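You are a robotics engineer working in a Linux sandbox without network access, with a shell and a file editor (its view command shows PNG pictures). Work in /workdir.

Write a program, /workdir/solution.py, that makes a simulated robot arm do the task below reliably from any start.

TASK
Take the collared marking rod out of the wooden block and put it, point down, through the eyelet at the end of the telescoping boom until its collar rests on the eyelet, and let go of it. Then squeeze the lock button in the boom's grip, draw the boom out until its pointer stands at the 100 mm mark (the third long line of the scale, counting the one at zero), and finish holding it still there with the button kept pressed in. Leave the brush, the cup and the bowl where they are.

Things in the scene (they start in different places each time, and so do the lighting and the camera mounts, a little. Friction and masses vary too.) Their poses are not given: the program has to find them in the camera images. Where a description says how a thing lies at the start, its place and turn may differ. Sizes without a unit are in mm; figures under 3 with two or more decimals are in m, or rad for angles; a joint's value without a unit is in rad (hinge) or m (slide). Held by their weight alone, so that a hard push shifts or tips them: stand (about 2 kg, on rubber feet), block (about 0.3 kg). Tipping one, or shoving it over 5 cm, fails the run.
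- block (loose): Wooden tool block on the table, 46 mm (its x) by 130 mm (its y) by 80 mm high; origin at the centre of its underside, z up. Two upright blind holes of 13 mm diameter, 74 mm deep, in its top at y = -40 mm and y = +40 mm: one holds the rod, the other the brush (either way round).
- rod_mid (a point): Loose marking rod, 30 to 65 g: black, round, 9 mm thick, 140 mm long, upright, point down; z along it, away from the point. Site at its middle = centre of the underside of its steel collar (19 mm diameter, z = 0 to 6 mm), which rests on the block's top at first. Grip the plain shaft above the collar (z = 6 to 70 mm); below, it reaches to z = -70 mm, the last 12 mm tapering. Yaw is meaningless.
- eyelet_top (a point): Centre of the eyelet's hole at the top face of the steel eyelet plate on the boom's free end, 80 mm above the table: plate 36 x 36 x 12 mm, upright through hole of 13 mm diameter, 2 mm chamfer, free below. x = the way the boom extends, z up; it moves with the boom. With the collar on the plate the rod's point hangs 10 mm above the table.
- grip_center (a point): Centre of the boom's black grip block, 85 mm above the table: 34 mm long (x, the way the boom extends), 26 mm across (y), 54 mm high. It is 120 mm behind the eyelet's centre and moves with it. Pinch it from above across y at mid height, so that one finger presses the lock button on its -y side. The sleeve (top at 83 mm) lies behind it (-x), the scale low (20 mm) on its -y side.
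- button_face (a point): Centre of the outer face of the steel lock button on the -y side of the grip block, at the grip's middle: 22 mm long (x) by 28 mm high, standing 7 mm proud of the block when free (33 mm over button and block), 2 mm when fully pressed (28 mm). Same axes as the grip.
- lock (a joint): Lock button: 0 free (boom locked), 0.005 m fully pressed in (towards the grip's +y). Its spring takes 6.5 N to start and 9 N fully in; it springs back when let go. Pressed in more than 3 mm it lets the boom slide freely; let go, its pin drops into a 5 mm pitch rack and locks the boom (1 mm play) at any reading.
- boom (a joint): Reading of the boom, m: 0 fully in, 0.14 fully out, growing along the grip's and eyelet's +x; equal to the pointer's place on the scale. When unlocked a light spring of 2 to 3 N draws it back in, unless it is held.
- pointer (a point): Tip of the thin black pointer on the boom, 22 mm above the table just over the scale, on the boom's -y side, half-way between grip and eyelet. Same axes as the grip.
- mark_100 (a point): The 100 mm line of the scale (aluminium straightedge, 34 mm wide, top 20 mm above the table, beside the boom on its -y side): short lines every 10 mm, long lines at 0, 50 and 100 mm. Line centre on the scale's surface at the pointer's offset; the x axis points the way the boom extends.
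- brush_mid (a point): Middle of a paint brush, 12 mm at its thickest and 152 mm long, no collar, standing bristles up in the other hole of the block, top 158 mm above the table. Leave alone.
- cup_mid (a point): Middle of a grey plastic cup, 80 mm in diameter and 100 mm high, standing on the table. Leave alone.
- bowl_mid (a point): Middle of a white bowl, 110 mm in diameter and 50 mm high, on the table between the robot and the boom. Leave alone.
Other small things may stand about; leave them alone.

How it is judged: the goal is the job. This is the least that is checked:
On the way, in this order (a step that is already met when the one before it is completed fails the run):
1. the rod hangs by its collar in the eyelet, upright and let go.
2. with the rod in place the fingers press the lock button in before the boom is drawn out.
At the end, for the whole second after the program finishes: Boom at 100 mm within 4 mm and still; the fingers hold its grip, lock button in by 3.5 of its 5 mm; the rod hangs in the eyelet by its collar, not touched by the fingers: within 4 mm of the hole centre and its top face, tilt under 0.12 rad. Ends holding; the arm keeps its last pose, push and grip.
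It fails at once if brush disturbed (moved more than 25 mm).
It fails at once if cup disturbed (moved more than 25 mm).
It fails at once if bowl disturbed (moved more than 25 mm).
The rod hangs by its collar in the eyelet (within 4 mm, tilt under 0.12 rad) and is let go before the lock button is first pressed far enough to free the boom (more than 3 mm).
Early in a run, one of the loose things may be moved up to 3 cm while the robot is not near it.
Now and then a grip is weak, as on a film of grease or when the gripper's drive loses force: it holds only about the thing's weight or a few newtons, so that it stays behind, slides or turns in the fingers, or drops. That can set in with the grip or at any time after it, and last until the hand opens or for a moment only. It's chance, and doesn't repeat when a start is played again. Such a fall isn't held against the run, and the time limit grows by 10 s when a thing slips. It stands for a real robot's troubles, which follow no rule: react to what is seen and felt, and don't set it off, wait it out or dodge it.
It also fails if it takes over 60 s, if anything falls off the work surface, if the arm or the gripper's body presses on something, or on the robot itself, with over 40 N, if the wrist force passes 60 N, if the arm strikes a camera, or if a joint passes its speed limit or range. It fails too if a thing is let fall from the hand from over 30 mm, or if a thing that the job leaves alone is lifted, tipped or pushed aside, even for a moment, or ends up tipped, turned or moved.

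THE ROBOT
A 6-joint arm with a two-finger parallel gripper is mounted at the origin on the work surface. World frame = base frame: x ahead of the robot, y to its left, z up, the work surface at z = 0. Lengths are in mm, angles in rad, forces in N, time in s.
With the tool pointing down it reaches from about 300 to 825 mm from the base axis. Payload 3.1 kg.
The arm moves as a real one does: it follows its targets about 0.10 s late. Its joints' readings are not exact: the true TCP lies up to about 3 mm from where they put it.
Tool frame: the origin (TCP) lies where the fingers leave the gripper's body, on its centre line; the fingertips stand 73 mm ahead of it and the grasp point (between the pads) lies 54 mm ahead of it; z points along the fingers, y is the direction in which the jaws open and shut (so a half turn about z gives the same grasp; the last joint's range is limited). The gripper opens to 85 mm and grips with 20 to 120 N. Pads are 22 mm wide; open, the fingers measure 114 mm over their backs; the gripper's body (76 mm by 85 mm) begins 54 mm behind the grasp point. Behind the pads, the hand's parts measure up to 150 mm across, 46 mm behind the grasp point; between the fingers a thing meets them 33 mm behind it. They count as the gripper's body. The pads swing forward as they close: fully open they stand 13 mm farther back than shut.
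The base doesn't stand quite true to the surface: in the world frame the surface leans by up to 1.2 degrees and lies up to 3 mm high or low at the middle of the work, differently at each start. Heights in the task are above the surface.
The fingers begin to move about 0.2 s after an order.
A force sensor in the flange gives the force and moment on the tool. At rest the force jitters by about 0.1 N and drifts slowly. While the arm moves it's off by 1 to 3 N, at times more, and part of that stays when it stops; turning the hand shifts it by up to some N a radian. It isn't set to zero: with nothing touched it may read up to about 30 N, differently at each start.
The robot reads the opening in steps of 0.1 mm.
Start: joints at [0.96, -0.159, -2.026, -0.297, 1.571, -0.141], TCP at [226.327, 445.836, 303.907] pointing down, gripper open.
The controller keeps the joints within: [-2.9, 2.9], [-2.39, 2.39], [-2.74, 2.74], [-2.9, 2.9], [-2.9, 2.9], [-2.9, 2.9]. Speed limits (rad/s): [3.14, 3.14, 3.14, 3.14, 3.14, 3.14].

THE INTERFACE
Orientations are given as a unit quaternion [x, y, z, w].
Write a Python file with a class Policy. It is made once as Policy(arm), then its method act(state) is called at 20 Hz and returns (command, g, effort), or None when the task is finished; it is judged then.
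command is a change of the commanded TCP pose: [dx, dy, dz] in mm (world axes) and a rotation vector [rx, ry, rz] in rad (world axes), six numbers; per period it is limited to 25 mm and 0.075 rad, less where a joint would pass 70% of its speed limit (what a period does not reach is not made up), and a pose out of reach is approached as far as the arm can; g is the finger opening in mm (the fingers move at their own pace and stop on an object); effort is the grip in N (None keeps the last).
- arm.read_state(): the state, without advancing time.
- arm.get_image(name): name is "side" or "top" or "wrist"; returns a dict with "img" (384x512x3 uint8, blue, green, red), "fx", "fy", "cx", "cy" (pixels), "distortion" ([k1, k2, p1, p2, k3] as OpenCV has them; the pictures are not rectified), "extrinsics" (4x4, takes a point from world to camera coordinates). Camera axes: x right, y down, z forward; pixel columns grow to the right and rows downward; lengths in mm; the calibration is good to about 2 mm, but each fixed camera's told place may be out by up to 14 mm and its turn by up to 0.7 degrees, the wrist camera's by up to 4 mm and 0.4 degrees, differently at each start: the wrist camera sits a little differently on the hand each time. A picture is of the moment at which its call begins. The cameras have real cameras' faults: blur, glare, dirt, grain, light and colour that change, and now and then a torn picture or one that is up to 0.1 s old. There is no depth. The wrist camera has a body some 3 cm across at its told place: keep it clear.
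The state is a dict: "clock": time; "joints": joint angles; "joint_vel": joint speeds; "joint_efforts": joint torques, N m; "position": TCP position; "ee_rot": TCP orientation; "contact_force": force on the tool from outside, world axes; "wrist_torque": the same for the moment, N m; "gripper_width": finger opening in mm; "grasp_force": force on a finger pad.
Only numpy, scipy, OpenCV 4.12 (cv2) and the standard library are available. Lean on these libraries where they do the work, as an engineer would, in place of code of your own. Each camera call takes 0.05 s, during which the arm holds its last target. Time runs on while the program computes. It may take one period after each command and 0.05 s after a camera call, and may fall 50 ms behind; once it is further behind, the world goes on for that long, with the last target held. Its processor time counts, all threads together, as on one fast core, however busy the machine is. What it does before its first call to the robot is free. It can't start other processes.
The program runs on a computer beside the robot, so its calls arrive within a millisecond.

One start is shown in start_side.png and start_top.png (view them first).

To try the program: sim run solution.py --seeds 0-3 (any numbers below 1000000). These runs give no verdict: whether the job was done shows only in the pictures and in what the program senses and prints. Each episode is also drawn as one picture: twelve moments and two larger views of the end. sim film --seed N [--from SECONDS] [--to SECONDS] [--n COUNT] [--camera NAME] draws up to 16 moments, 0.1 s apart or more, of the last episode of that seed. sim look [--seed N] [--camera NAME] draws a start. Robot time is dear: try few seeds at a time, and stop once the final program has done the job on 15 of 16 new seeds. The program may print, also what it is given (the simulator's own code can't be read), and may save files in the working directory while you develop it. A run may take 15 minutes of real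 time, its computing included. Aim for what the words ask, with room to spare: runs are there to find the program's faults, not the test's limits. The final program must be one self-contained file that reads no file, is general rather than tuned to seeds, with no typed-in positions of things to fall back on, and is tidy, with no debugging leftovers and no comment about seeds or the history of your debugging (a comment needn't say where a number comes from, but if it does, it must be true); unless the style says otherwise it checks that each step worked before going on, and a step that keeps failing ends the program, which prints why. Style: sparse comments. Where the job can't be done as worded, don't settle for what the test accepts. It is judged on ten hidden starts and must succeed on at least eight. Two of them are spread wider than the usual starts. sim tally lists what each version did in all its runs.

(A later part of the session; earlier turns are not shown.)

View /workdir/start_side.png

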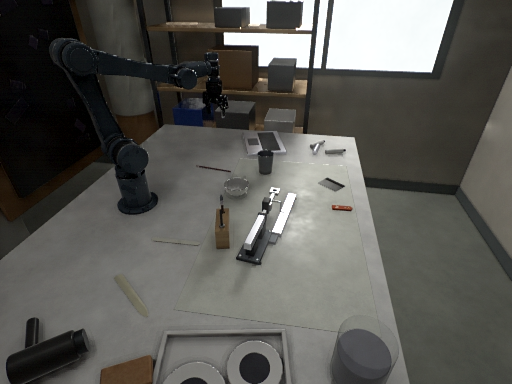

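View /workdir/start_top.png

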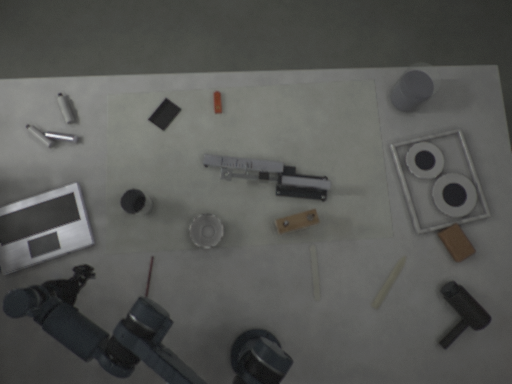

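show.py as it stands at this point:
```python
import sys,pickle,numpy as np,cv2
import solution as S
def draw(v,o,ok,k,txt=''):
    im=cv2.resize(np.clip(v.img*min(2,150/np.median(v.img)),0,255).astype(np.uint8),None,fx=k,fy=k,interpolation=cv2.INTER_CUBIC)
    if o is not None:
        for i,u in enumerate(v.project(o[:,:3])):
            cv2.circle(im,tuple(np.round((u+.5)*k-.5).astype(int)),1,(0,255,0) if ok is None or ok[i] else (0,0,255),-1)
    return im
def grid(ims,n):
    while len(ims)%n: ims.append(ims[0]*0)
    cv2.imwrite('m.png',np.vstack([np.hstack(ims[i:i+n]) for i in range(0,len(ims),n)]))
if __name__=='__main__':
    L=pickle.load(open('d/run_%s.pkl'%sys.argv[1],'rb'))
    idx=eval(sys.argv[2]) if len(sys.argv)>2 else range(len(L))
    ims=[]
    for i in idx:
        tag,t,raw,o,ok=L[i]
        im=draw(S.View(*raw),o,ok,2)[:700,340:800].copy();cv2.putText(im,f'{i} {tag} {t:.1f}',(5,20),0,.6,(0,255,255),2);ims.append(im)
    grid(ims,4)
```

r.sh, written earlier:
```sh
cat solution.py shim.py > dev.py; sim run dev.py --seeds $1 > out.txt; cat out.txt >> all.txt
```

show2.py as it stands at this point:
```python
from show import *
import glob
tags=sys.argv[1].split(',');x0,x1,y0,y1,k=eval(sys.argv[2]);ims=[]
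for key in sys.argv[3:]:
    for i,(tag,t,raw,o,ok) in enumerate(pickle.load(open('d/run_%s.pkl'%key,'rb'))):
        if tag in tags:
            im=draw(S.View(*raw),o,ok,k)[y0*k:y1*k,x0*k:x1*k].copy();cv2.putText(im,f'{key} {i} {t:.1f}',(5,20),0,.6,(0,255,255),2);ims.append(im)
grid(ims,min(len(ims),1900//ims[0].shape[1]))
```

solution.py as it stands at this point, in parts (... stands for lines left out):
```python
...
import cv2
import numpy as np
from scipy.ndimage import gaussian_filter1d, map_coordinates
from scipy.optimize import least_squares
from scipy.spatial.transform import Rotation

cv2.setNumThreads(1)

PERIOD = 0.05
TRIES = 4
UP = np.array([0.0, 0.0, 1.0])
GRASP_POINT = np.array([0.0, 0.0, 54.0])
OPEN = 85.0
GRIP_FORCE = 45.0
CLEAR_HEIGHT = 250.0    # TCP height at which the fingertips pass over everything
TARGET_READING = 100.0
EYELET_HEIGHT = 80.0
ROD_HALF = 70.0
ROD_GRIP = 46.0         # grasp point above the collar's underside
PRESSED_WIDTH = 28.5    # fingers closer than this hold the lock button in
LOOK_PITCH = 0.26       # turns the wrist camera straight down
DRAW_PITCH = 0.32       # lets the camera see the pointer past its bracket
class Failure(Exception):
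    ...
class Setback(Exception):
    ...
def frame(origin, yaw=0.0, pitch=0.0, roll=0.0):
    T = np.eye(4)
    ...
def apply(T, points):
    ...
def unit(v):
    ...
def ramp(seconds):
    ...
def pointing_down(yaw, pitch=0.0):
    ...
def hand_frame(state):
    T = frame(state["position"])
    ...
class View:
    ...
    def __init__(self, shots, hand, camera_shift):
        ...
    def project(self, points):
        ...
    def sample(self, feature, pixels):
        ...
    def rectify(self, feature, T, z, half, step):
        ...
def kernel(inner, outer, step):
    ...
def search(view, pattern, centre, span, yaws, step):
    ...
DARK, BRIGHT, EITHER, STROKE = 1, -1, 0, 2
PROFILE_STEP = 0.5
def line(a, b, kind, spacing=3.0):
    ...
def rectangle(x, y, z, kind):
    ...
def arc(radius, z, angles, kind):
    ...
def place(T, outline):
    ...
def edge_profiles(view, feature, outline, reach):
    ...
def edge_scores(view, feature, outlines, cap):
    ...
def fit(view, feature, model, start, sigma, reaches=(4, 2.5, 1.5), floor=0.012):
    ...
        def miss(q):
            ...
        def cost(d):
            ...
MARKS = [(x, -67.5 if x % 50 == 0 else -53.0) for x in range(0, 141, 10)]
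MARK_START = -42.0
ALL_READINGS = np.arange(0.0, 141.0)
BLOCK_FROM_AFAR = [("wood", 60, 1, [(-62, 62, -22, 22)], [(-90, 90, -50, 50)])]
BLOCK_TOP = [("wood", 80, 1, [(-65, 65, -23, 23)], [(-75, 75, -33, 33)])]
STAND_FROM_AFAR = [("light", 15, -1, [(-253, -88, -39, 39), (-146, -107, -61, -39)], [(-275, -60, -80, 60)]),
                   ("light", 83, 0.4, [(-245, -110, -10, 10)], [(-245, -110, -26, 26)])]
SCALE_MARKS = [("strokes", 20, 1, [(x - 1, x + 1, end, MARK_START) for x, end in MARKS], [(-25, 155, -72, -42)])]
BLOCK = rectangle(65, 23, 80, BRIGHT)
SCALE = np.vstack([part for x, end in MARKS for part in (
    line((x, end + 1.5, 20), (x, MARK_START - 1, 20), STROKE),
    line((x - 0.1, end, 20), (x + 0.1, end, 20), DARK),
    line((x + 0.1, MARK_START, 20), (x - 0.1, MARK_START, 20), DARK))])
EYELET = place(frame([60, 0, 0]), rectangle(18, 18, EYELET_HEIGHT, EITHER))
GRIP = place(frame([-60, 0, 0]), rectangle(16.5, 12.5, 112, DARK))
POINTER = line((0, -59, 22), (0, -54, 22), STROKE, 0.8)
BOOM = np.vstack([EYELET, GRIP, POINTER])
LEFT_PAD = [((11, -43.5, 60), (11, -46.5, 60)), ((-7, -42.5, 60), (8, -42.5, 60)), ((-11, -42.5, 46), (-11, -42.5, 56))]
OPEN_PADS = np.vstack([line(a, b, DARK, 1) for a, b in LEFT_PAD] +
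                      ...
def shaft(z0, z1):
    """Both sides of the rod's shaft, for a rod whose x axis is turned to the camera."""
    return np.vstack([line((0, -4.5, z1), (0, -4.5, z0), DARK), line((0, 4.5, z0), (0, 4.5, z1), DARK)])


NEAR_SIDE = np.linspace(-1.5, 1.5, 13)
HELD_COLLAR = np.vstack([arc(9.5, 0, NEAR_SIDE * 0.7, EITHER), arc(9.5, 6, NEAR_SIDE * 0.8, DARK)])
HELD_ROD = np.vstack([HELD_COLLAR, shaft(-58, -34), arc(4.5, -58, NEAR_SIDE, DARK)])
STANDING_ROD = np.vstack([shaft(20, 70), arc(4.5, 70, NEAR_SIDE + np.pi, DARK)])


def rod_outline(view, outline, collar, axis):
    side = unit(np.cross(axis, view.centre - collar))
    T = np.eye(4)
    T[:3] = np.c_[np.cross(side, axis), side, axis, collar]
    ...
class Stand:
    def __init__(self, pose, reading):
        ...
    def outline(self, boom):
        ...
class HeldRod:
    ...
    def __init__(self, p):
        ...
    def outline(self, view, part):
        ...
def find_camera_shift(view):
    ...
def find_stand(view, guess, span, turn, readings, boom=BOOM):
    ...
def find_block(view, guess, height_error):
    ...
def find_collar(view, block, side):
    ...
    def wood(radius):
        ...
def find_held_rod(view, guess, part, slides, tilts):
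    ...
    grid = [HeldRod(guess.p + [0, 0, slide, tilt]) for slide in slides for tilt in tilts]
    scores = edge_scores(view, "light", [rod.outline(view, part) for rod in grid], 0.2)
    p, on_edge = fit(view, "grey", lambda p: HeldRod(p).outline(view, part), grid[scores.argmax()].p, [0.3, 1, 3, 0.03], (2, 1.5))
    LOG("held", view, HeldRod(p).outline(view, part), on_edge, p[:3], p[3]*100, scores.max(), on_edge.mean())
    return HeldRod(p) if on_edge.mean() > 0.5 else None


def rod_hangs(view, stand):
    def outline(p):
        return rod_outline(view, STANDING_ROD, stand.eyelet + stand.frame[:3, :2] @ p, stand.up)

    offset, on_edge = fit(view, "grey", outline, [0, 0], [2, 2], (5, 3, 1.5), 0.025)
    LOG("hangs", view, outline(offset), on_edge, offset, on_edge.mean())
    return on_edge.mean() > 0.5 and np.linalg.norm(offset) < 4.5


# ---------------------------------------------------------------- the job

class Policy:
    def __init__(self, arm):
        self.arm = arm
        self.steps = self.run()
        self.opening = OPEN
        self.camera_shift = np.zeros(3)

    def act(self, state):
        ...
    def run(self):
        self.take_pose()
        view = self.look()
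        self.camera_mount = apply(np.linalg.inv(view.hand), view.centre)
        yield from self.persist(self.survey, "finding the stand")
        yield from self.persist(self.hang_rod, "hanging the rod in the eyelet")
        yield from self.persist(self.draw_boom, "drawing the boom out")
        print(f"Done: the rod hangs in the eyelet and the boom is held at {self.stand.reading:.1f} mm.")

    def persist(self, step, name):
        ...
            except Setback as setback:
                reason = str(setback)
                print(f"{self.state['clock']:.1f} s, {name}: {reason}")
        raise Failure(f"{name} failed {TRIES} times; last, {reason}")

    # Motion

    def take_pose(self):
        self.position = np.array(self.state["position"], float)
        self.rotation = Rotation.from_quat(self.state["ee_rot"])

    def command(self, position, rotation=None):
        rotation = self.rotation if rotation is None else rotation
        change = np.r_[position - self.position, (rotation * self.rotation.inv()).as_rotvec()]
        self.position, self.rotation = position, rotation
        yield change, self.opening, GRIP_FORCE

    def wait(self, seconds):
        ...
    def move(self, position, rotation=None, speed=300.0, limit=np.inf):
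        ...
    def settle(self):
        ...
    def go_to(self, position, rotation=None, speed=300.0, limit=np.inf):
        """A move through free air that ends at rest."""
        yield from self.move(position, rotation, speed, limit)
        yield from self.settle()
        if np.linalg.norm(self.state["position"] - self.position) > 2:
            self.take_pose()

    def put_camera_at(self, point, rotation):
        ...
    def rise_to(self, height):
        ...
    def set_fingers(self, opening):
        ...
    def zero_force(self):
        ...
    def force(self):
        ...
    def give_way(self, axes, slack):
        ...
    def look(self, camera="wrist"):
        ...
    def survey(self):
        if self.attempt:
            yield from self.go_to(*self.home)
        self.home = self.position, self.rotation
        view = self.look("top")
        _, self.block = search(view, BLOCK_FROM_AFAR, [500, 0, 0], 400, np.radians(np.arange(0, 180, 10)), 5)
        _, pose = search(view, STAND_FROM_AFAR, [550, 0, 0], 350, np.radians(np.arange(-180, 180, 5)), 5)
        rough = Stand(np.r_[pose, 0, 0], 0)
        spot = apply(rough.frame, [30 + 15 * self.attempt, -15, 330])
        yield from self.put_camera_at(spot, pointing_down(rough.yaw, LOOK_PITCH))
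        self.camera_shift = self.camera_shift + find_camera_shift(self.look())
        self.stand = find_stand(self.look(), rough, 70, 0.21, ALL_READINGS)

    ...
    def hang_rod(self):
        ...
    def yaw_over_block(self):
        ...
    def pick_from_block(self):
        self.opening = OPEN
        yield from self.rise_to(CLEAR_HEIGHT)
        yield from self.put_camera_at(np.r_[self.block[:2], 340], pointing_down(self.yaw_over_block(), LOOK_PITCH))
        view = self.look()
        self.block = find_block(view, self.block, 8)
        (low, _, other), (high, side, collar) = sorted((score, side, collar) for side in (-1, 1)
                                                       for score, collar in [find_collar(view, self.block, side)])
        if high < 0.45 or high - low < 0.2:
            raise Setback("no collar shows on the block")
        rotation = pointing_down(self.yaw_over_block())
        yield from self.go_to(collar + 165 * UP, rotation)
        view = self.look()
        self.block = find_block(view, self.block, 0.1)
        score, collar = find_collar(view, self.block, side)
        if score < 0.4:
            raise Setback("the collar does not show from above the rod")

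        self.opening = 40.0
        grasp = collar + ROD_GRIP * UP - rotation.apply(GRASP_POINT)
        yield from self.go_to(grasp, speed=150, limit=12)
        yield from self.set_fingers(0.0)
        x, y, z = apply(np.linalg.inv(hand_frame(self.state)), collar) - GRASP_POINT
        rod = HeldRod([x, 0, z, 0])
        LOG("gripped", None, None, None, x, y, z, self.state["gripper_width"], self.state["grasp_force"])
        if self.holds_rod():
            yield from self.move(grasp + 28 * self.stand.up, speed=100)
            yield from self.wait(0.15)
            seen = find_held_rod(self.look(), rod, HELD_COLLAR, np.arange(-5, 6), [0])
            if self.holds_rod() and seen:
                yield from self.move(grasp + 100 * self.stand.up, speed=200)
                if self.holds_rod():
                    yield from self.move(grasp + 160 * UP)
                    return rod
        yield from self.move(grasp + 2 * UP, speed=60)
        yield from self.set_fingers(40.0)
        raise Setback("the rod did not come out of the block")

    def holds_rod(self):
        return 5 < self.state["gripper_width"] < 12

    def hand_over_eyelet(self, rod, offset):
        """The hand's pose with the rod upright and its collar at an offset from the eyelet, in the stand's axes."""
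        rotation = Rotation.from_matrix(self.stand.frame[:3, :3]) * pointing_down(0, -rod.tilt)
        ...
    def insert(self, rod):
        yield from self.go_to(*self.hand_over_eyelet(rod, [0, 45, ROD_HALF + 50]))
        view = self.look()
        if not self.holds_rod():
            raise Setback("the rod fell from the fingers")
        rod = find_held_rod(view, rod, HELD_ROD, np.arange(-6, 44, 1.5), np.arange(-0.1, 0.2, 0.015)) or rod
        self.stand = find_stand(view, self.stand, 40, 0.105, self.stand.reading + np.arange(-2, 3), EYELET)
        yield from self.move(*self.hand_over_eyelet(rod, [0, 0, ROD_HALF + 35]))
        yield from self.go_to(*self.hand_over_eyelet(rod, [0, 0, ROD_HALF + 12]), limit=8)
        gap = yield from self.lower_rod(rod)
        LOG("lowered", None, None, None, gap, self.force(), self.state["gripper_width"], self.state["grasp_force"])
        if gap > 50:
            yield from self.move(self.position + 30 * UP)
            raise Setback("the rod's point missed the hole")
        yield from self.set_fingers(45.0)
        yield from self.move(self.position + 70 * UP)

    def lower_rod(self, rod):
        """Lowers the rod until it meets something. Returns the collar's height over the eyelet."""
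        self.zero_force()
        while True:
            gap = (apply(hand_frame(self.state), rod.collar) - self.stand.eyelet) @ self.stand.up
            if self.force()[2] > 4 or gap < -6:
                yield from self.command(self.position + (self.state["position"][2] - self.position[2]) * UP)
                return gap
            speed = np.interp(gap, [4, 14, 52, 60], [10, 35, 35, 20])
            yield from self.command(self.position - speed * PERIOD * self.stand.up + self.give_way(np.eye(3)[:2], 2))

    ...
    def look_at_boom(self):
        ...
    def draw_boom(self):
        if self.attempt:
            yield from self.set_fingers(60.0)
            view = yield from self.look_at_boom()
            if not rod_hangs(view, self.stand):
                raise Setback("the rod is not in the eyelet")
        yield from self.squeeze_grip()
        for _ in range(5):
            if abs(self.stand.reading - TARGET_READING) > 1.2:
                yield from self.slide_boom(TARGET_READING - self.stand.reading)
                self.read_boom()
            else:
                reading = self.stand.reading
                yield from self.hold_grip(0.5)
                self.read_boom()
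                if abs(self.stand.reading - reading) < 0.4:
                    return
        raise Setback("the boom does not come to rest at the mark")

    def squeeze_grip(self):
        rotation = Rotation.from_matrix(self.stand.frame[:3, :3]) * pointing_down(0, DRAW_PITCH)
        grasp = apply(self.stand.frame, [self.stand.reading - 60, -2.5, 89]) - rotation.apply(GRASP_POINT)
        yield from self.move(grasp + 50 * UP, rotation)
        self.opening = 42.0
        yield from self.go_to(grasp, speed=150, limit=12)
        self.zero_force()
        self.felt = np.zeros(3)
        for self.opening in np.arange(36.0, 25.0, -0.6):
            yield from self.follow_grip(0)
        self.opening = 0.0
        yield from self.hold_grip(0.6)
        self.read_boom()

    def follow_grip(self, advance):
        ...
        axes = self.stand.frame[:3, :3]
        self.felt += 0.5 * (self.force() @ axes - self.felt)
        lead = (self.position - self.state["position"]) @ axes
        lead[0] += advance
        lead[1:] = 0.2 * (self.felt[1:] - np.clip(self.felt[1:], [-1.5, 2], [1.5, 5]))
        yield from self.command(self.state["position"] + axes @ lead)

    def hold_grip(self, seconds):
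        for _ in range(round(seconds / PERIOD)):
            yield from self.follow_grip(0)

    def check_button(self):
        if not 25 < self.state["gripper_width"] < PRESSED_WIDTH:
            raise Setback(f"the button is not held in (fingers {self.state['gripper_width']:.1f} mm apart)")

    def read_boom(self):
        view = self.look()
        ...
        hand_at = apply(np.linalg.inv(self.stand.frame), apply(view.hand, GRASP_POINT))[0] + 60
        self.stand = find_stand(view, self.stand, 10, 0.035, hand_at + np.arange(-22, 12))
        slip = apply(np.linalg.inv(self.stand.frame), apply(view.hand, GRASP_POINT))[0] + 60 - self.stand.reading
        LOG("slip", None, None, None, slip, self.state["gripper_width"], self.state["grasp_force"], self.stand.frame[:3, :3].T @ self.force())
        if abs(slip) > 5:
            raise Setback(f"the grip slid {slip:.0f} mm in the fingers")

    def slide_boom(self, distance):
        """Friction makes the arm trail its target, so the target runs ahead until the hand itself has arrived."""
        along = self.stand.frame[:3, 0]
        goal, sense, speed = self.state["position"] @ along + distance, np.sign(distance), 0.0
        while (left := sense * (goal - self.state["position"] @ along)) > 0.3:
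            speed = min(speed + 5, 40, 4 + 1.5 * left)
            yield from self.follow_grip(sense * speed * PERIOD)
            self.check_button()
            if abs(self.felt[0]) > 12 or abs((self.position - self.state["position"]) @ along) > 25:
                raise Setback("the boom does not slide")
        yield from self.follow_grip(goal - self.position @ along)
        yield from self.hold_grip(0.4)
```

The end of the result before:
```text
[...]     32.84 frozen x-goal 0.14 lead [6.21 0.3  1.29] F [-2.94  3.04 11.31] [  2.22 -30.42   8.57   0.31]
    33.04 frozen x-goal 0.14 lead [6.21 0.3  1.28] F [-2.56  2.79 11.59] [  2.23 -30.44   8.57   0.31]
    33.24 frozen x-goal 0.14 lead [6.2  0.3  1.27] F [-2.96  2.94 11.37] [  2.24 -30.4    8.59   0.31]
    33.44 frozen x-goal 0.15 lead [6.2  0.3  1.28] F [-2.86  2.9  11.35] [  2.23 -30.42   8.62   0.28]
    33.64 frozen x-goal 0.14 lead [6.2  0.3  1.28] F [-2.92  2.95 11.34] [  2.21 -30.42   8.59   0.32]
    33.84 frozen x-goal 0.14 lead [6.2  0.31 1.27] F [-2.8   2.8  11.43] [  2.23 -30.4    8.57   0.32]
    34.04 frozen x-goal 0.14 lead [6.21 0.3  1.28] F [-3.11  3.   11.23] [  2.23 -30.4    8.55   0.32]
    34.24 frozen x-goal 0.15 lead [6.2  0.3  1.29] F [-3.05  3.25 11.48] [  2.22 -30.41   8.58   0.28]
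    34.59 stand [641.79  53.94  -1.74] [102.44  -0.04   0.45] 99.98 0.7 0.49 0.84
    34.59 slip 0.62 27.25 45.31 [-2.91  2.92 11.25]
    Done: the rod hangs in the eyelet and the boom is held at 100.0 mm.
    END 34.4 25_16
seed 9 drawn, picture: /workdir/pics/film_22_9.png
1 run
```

```bash
cd /workdir; python3 show2.py hangs 215,305,25,145,5 22_68 14_47 2_2 20_89 40_28 8_57 2_15 25_3
```

View /workdir/m.png

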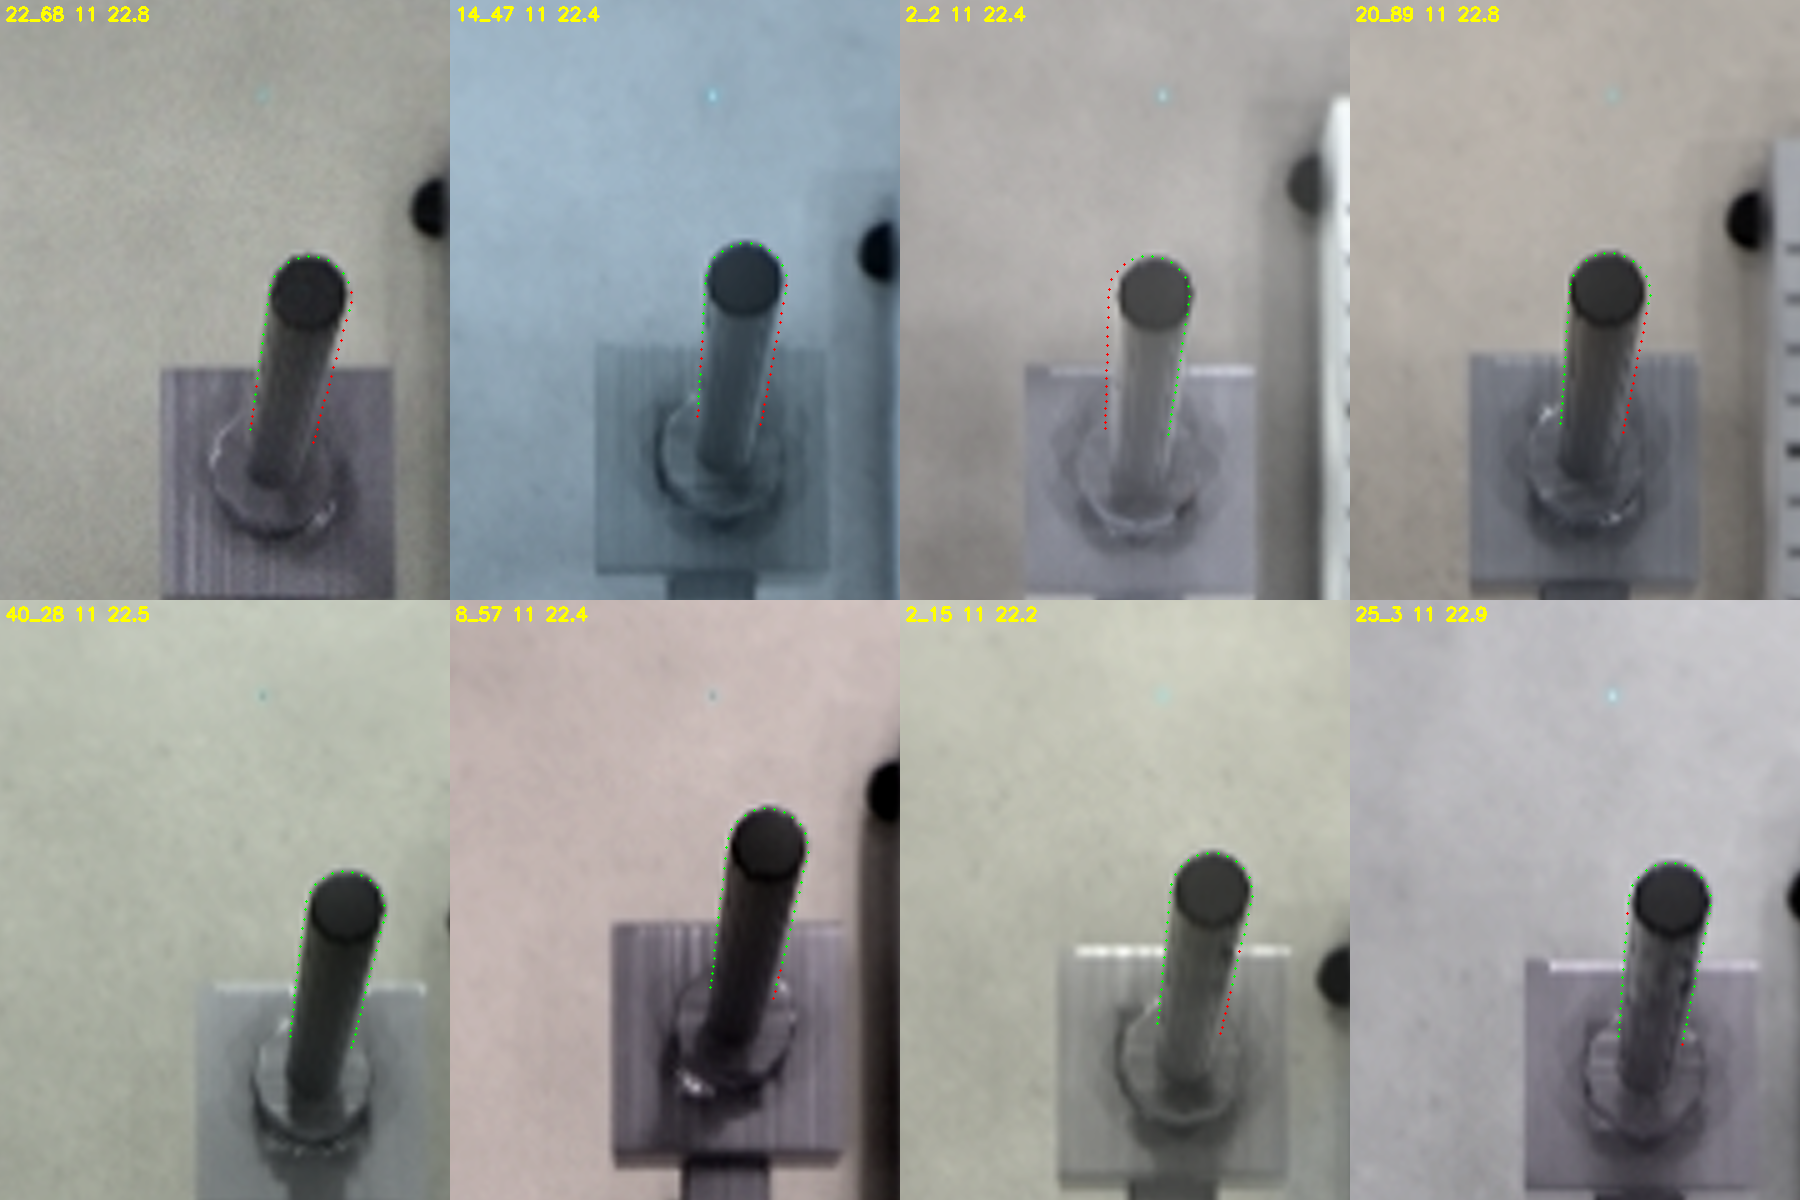

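```bash
cd /workdir; python3 - <<'E'
s=open('solution.py').read()
def rep(a,b):
    global s
    assert s.count(a)==1,a
    s=s.replace(a,b)
def between(a,b,new):
    global s
    i=s.index(a);j=s.index(b,i) if b else len(s)
    s=s[:i]+new+s[j:]
rep("STANDING_ROD = np.vstack([shaft(20, 70), arc(4.5, 70, NEAR_SIDE + np.pi, DARK)])","ROD_TOP = arc(4.2, ROD_HALF, np.arange(24) * np.pi / 12, DARK)")
between("def rod_hangs","# ------",'''def rod_hangs(view, stand):
    """Whether the rod's black top stands over the eyelet, as high as it does with the collar resting."""
    def outline(offset):
        return place(stand.frame @ frame(np.r_[offset + [stand.reading + 60, 0], EYELET_HEIGHT]), ROD_TOP)

    offsets = np.mgrid[-5:6, -5:6].reshape(2, -1).T
    scores = edge_scores(view, "light", [outline(offset) for offset in offsets], 0.2)
    offset, on_edge = fit(view, "grey", outline, offsets[scores.argmax()], [2, 2], (2, 1.5), 0.025)
    LOG("hangs", view, outline(offset), on_edge, offset, scores.max(), on_edge.mean())
    return on_edge.mean() > 0.65


''')
between("        if self.holds_rod():\n            yield from self.move(grasp + 28","    def holds_rod",'''        if self.holds_rod():
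            yield from self.move(grasp + 28 * self.stand.up, speed=100)
            yield from self.wait(0.15)
            if find_held_rod(self.look(), rod, HELD_COLLAR, np.arange(-5, 6), [0]):
                yield from self.move(grasp + 160 * self.stand.up, speed=200)
                return rod
            yield from self.lower_rod(rod, collar, 1)
        yield from self.set_fingers(40.0)
        raise Setback("the rod did not come up with the hand")

''')
rep("yield from self.lower_rod(rod)\n","yield from self.lower_rod(rod, self.stand.eyelet, -6)\n")
rep('''def lower_rod(self, rod):
        """Lowers the rod until it meets something. Returns the collar's height over the eyelet."""''','''def lower_rod(self, rod, seat, least_gap):
        """Lowers the rod until it meets something. Returns the collar's height over its seat."""''')
rep("rod.collar) - self.stand.eyelet) @","rod.collar) - seat) @")
rep("gap < -6:","gap < least_gap:")
rep('''        gap = yield from self.lower_rod''','''        LOG("hover", None, None, None, self.state["position"] - self.position)
        gap = yield from self.lower_rod''')
between("        for _ in range(5):\n            if abs(self.stand.reading - T","    def squeeze_grip",'''        for _ in range(3):
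            yield from self.slide_boom(TARGET_READING - self.stand.reading)
            self.read_boom()
            reading = self.stand.reading
            if abs(reading - TARGET_READING) < 1.5:
                yield from self.wait(0.5)
                self.read_boom()
                if abs(self.stand.reading - reading) < 0.4:
                    return
        raise Setback("the boom does not come to rest at the mark")

''')
between("    def slide_boom",None,'''    def slide_boom(self, distance):
        """The arm trails its target by the play in its joints, so the target runs on until the hand has arrived."""
        along = self.stand.frame[:3, 0]
        goal, sense, speed = self.state["position"] @ along + distance, np.sign(distance), 0.0
        while (left := sense * (goal - self.state["position"] @ along)) > 0.4:
            speed = min(speed + 5, 40, 3 + 1.8 * left)
            yield from self.follow_grip(sense * speed * PERIOD)
            self.check_button()
            if abs(self.felt[0]) > 12 or abs((self.position - self.state["position"]) @ along) > 25:
                raise Setback("the boom does not slide")
        yield from self.wait(0.4)
''')
between("    def hold_grip","    def check_button","")
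rep("        yield from self.hold_grip(0.6)\n","        for _ in range(12):\n            yield from self.follow_grip(0)\n")
rep('''        if np.linalg.norm(self.state["position"] - self.position) > 2:
            self.take_pose()
''','''        LOG("  at", None, None, None, self.state["position"] - self.position, np.degrees((Rotation.from_quat(self.state["ee_rot"]) * self.rotation.inv()).as_rotvec()))
''')
rep("        self.take_pose()\n","        self.position, self.rotation = START_POSITION, pointing_down(START_YAW)\n")
between("    def take_pose","    def command","")
rep("OPEN = 85.0\n","START_POSITION, START_YAW = np.array([226.327, 445.836, 303.907]), 1.101\nOPEN = 85.0\n")
rep('''            yield from self.go_to(*self.home)
        self.home = self.position, self.rotation
''','''            yield from self.go_to(START_POSITION, pointing_down(START_YAW))
''')
open('solution.py','w').write(s)
E
cat > t5.py <<'E'
from show import *
import glob
S.LOG=lambda *a: print('   ',a[0],*[np.round(x,2) for x in a[4:]]) if a[0]=='hangs' else 0
for f in glob.glob('d/run_*.pkl'):
    L=pickle.load(open(f,'rb'));print(f)
    for i,(tag,t,raw,o,ok) in enumerate(L):
        if tag=='hangs' or (tag=='stand' and t<6):
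            v=S.View(*raw); o=(L[i-1] if tag=='hangs' else L[i])[3]
            p=o[0,:3]; d=o[len(S.SCALE)-1,:3]-o[len(S.SCALE)-1-(len(S.SCALE)-10),:3]
            yaw=np.arctan2(d[1],d[0]); x0=o[9,:3]+42*np.array([-np.sin(yaw),np.cos(yaw),0])-[0,0,20]
            st=S.find_stand(v,S.Stand(np.r_[x0,yaw,0,0],0),20,.07,S.ALL_READINGS); print(tag,end='');S.rod_hangs(v,st)
E
python3 t5.py; bash r.sh 12-15; cut -c1-130 out.txt
```

```text
d/run_2_15.pkl
stand    hangs [0. 4.] 0.0 0.0
hangs    hangs [-2.01 -1.45] 0.19 0.96
d/run_8_57.pkl
stand    hangs [-6.07  6.31] 0.05 0.33
hangs    hangs [-0.57 -1.02] 0.19 0.92
d/run_40_28.pkl
stand    hangs [-3.  0.] 0.01 0.0
hangs    hangs [ 3.48 -0.  ] 0.19 0.92
d/run_2_2.pkl
stand    hangs [3.46 0.11] 0.03 0.21
hangs    hangs [0.66 0.35] 0.19 1.0
d/run_5_53.pkl
stand    hangs [-3.35 -4.89] 0.07 0.33
d/run_25_3.pkl
stand    hangs [-1.07  3.18] 0.04 0.17
hangs    hangs [-1.32 -0.36] 0.2 0.96
d/run_22_68.pkl
stand    hangs [-5.49 -5.35] 0.04 0.38
hangs    hangs [0.4  0.74] 0.19 0.96
d/run_20_89.pkl
stand    hangs [-5.63 -5.04] 0.1 0.38
hangs    hangs [-0.82 -0.22] 0.19 1.0
d/run_25_16.pkl
stand    hangs [5. 5.] 0.0 0.0
hangs    hangs [0.56 0.56] 0.18 0.88
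d/run_14_47.pkl
stand    hangs [-4.56  1.85] 0.02 0.33
hangs    hangs [-0.86 -1.75] 0.2 1.0
seed 12: ran (31.33 s, 1.03 s of it while the program computed)
  peaks (forces smoothed over 0.04 s; joint_speed as a share of its limit): {'wrist_N': 25.59, 'joint_speed': 0.29}
  printed:
     4.49   at [-0.16 -0.16 -0.02] [-0.02 -0.   -0.01]
     4.70 shift [-1.63  0.23  2.94] 0.89
     5.00 stand [644.32 -77.62   4.46] [83.2   0.29 -0.5 ] 54.72 0.99 1.0 0.73
     7.00   at [-0.38 -0.75  0.18] [ 0.01 -0.03 -0.09]
     7.15 block [ 490.56 -279.82    1.99    1.34] 1.0
     7.15 collar 0.93 [ 0.12 -0.39] 1.0
     7.20 collar 0.19 [-1.75  2.14] 0.46
     8.20   at [-0.74 -0.97  0.06] [-0.06  0.07 -0.07]
     8.35 block [ 490.75 -280.03    2.      1.34] 0.98
     8.35 collar 0.95 [-0.03 -0.67] 1.0
     9.65   at [ 0.03 -0.04  0.17] [-0.03 -0.   -0.02]
    10.25 gripped 0.0 -0.14 46.15 7.62 44.63
    11.00 held [-0.01 -0.91 44.57] -1.09 0.13 0.62
    14.85   at [ 0.13 -3.25 -0.01] [-0.15  0.01 -0.27]
    15.15 held [-0.14 -0.07 45.02] -0.17 0.19 0.93
    15.24 stand [643.5  -77.76   5.07] [83.62 -0.1  -0.92] 56.01 0.88 0.83 0.97
    16.74   at [0.1  0.18 0.14] [ 0.01 -0.02  0.01]
    16.74 hover [0.1  0.18 0.14]
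    20.54 lowered -3.11 [-2.1  -0.16  5.89] 7.62 45.07
    23.34   at [-0.03  0.14  0.07] [-0.01 -0.    0.01]
    23.58 stand [644.26 -77.75   3.88] [83.13  0.3  -0.84] 54.91 0.91 0.93 0.79
    23.58 hangs [1.12 0.93] 0.19 0.88
    25.18   at [-0.17 -1.65  0.15] [-0.   -0.02 -0.14]
    26.93 stand [645.3  -77.86   4.04] [83.09  0.15 -0.82] 55.41 0.92 0.52 0.86
    26.93 slip -0.56 27.38 43.64 [-2.5   5.31 10.83]
    29.28 stand [645.07 -77.76   3.76] [83.07  0.18 -0.83] 100.56 0.66 0.52 0.8
    29.28 slip -0.51 27.25 44.2 [-3.05 -2.    0.06]
    30.03 stand [645.1  -77.77   3.66] [83.09  0.15 -0.83] 100.7 0.64 0.5 0.77
    30.03 slip -0.5 27.25 44.22 [-3.03 -1.87 -0.57]
    Done: the rod hangs in the eyelet and the boom is held at 100.7 mm.
    END 29.8 29_65
seed 13: ran (31.44 s, 1.34 s of it while the program computed)
  peaks (forces smoothed over 0.04 s; joint_speed as a share of its limit): {'wrist_N': 21.26, 'joint_speed': 0.28}
  printed:
     4.49   at [-0.22  2.39 -0.03] [-0.01  0.    0.21]
     4.70 shift [-0.25 -2.13  2.38] 0.89
     5.02 stand [634.65  47.91   0.08] [86.01  0.09  0.42] 59.38 0.96 0.95 0.84
     7.52   at [ 0.02 -0.1   0.04] [ 0.01 -0.01 -0.01]
     7.67 block [431.74 -40.44   0.36   1.27] 0.98
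     7.67 collar 0.89 [ 0.13 -0.31] 1.0
     7.67 collar 0.12 [-2.84  4.62] 0.38
     9.02   at [-0.01  0.05 -0.04] [0.01 0.01 0.01]
     9.17 block [431.6  -40.48   0.35   1.27] 0.98
     9.17 collar 0.89 [ 0.44 -0.76] 0.88
    10.42   at [ 0.11 -0.03  0.27] [-0.01 -0.04 -0.05]
    11.02 gripped 0.01 -0.23 46.25 7.62 44.8
    11.77 held [ 0.01 -0.57 43.74] -1.1 0.13 0.58
    12.12  !! w 7.6->8.8 f 45->7 [420. -80. 230.]
    14.87   at [-0.48  1.38  0.  ] [0.03 0.02 0.13]
    15.29 held [-0.11 -0.07 49.38] 1.13 0.16 0.82
    15.38 stand [634.67  47.67  -0.85] [86.4  -0.35 -0.22] 60.03 0.84 0.77 0.0
    16.88   at [ 0.16 -0.17  0.12] [ 0.   -0.02 -0.02]
    16.88 hover [ 0.16 -0.17  0.12]
    20.18 lowered 2.64 [-2.41 -0.97  7.13] 7.62 45.83
    23.28   at [ 0.01 -0.06  0.31] [-0.01 -0.03 -0.01]
    23.62 stand [634.41  48.04  -0.14] [85.69 -0.16  0.21] 59.43 0.94 0.79 0.8
    23.62 hangs [ 0.12 -0.19] 0.18 0.79
    25.18   at [0.03 1.05 0.18] [ 0.01 -0.03  0.09]
    26.93 stand [634.69  47.86  -0.32] [85.45 -0.69  0.39] 58.79 0.7 0.47 0.76
    26.93 slip 0.65 27.25 44.23 [-1.45  7.31 12.66]
    29.44 stand [634.57  47.33   0.31] [85.95 -0.43  0.35] 99.92 0.6 0.4 0.76
    29.44 slip 0.78 27.25 45.11 [-3.7  -2.33  6.34]
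    30.14 stand [634.5   47.33   0.55] [85.92 -0.36  0.35] 99.8 0.61 0.41 0.81
    30.14 slip 0.8 27.25 45.11 [-3.73 -2.86  6.32]
    Done: the rod hangs in the eyelet and the boom is held at 99.8 mm.
    END 29.9 19_113
seed 14: ran (31.12 s, 1.12 s of it while the program computed)
  peaks (forces smoothed over 0.04 s; joint_speed as a share of its limit): {'wrist_N': 24.46, 'joint_speed': 0.28}
  printed:
     3.67   at [-0.1  -0.37 -0.03] [-0.03 -0.   -0.02]
     3.83 shift [ 1.28 -1.07  1.14] 0.89
     4.21 stand [629.12  78.41   1.35] [88.92 -0.21 -0.34] 3.53 0.93 0.61 0.76
     6.21   at [0.16 0.16 0.18] [ 0.01 -0.03  0.02]
     6.36 block [445.29 -53.12  -1.77   1.37] 0.97
     6.36 collar 0.88 [ 0.12 -0.22] 0.96
     6.36 collar 0.1 [-2.78  4.18] 0.38
     7.26   at [-0.11  0.02 -0.11] [0.03 0.04 0.03]
     7.41 block [445.37 -53.36  -1.78   1.37] 0.97
     7.41 collar 0.92 [ 0.08 -0.5 ] 1.0
     8.61   at [0.21 0.4  0.32] [-0.01 -0.04  0.01]
     9.21 gripped -0.05 -0.23 46.23 7.62 44.82
     9.96 held [-0.03 -0.17 42.03] 0.09 0.14 0.69
    13.21   at [ 0.52 -2.4  -0.04] [-0.05  0.01 -0.22]
    13.68 held [-0.06 -0.13 43.31] 0.26 0.16 0.75
    13.78 stand [628.41  78.66   1.15] [89.01 -0.45 -0.81] 5.39 0.9 0.77 0.86
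    15.32   at [0.11 0.05 0.15] [ 0.01 -0.02 -0.  ]
    15.32 hover [0.11 0.05 0.15]
    18.88 lowered -0.09 [-1.97  0.17  6.81] 7.62 45.29
    21.82   at [0.1  0.19 1.55] [-0.04 -0.15  0.01]
    22.07 stand [629.68  78.48   0.89] [88.91 -0.16 -0.72] 5.65 0.84 0.82 0.91
    22.07 hangs [-0.28  0.1 ] 0.18 0.83
    23.62   at [ 0.08 -0.38  0.17] [ 0.01 -0.03 -0.04]
    25.38 stand [630.59  78.49   0.79] [88.69 -0.12 -0.61] 5.55 0.54 0.62 0.9
    25.38 slip -0.35 27.25 43.51 [-1.77  4.91  9.99]
    29.12 stand [630.06  78.33   0.24] [88.75 -0.07 -0.7 ] 99.89 0.63 0.63 0.82
    29.12 slip -0.2 27.25 45.11 [-3.07 -6.55  3.49]
    29.82 stand [630.08  78.31   0.27] [88.77 -0.07 -0.68] 99.89 0.62 0.61 0.77
    29.82 slip -0.18 27.25 45.11 [-2.94 -6.47  3.55]
    Done: the rod hangs in the eyelet and the boom is held at 99.9 mm.
    END 29.6 34_22
seed 15: ran (32.97 s, 1.23 s of it while the program computed)
  peaks (forces smoothed over 0.04 s; joint_speed as a share of its limit): {'wrist_N': 20.12, 'joint_speed': 0.27}
  printed:
     4.33   at [-0.18  0.16 -0.04] [-0.05  0.01  0.03]
     4.53 shift [-1.09  3.49  3.02] 0.89
     4.84 stand [692.29  -5.67  -0.54] [97.65 -0.16 -0.43] 39.55 0.93 0.96 0.8
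     7.34   at [0.36 1.11 0.22] [ 0.02 -0.03  0.11]
     7.49 block [ 521.73 -122.76   -7.2     1.28] 0.97
     7.49 collar 0.16 [-3.08 -2.67] 0.25
     7.54 collar 0.94 [0.15 0.3 ] 1.0
     8.99   at [-0.71  1.17 -1.35] [0.07 0.13 0.09]
     9.14 block [ 521.36 -123.37   -7.2     1.28] 0.86
     9.19 collar 0.93 [ 0.03 -0.72] 1.0
    10.44   at [ 0.16 -0.11  0.26] [-0.03 -0.03 -0.02]
    11.04 gripped 0.08 -0.14 46.18 7.62 44.61
    11.85 held [ 0.08 -0.26 42.23] 1.38 0.08 0.73
    14.40   at [-0.2   0.84  0.18] [0.05 0.   0.07]
    14.84 held [ 0.02 -0.17 43.76] 1.23 0.1 0.73
    14.95 stand [691.01  -5.74  -0.16] [97.35 -0.5  -0.7 ] 40.66 0.88 0.79 0.91
    16.50   at [0.11 0.04 0.13] [ 0.   -0.02  0.  ]
    16.50 hover [0.11 0.04 0.13]
    20.20 lowered -1.8 [-1.05 -0.57  6.2 ] 7.62 45.08
    24.10   at [0.26 2.46 0.35] [-0.01 -0.04  0.21]
    24.32 stand [692.48  -5.53  -1.12] [97.65 -0.33 -0.62] 39.9 0.91 0.96 0.77
    24.32 hangs [ 0.74 -0.2 ] 0.17 0.75
    26.12   at [ 0.11 -0.02  0.19] [ 0.   -0.03 -0.  ]
    27.82 stand [693.4   -4.87  -1.66] [97.35 -0.66 -0.69] 32.86 0.66 0.59 0.74
    27.82 slip -0.4 27.25 43.79 [-2.12  0.51  9.15]
    30.98 stand [692.93  -4.83  -1.31] [97.29 -0.6  -0.67] 99.83 0.56 0.57 0.71
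    30.98 slip -0.39 27.25 45.4 [-3.34  2.64 11.71]
    31.62 stand [692.94  -4.83  -1.29] [97.3  -0.6  -0.65] 99.83 0.57 0.57 0.72
    31.68 slip -0.4 27.25 45.4 [-3.49  2.79 11.91]
    Done: the rod hangs in the eyelet and the boom is held at 99.8 mm.
    END 31.5 7_11
seed 12 drawn, picture: /workdir/pics/film_26_12.png
seed 13 drawn, picture: /workdir/pics/film_26_13.png
seed 14 drawn, picture: /workdir/pics/film_26_14.png
seed 15 drawn, picture: /workdir/pics/film_26_15.png
4 run
```

```bash
cd /workdir; cat > fin.py <<'E'
from show import *
ims=[]
for key in sys.argv[1:]:
    tag,t,raw,o,ok=pickle.load(open('d/run_%s.pkl'%key,'rb'))[-1]
    v=S.View(*raw);im=draw(v,None,None,3)[0:720,630:1100].copy()
    cv2.putText(im,key,(5,20),0,.6,(0,255,255),2);ims.append(im)
grid(ims,4)
E
python3 fin.py 29_65 19_113 34_22 7_11 40_28 20_89 2_2 14_47
```

View /workdir/m.png

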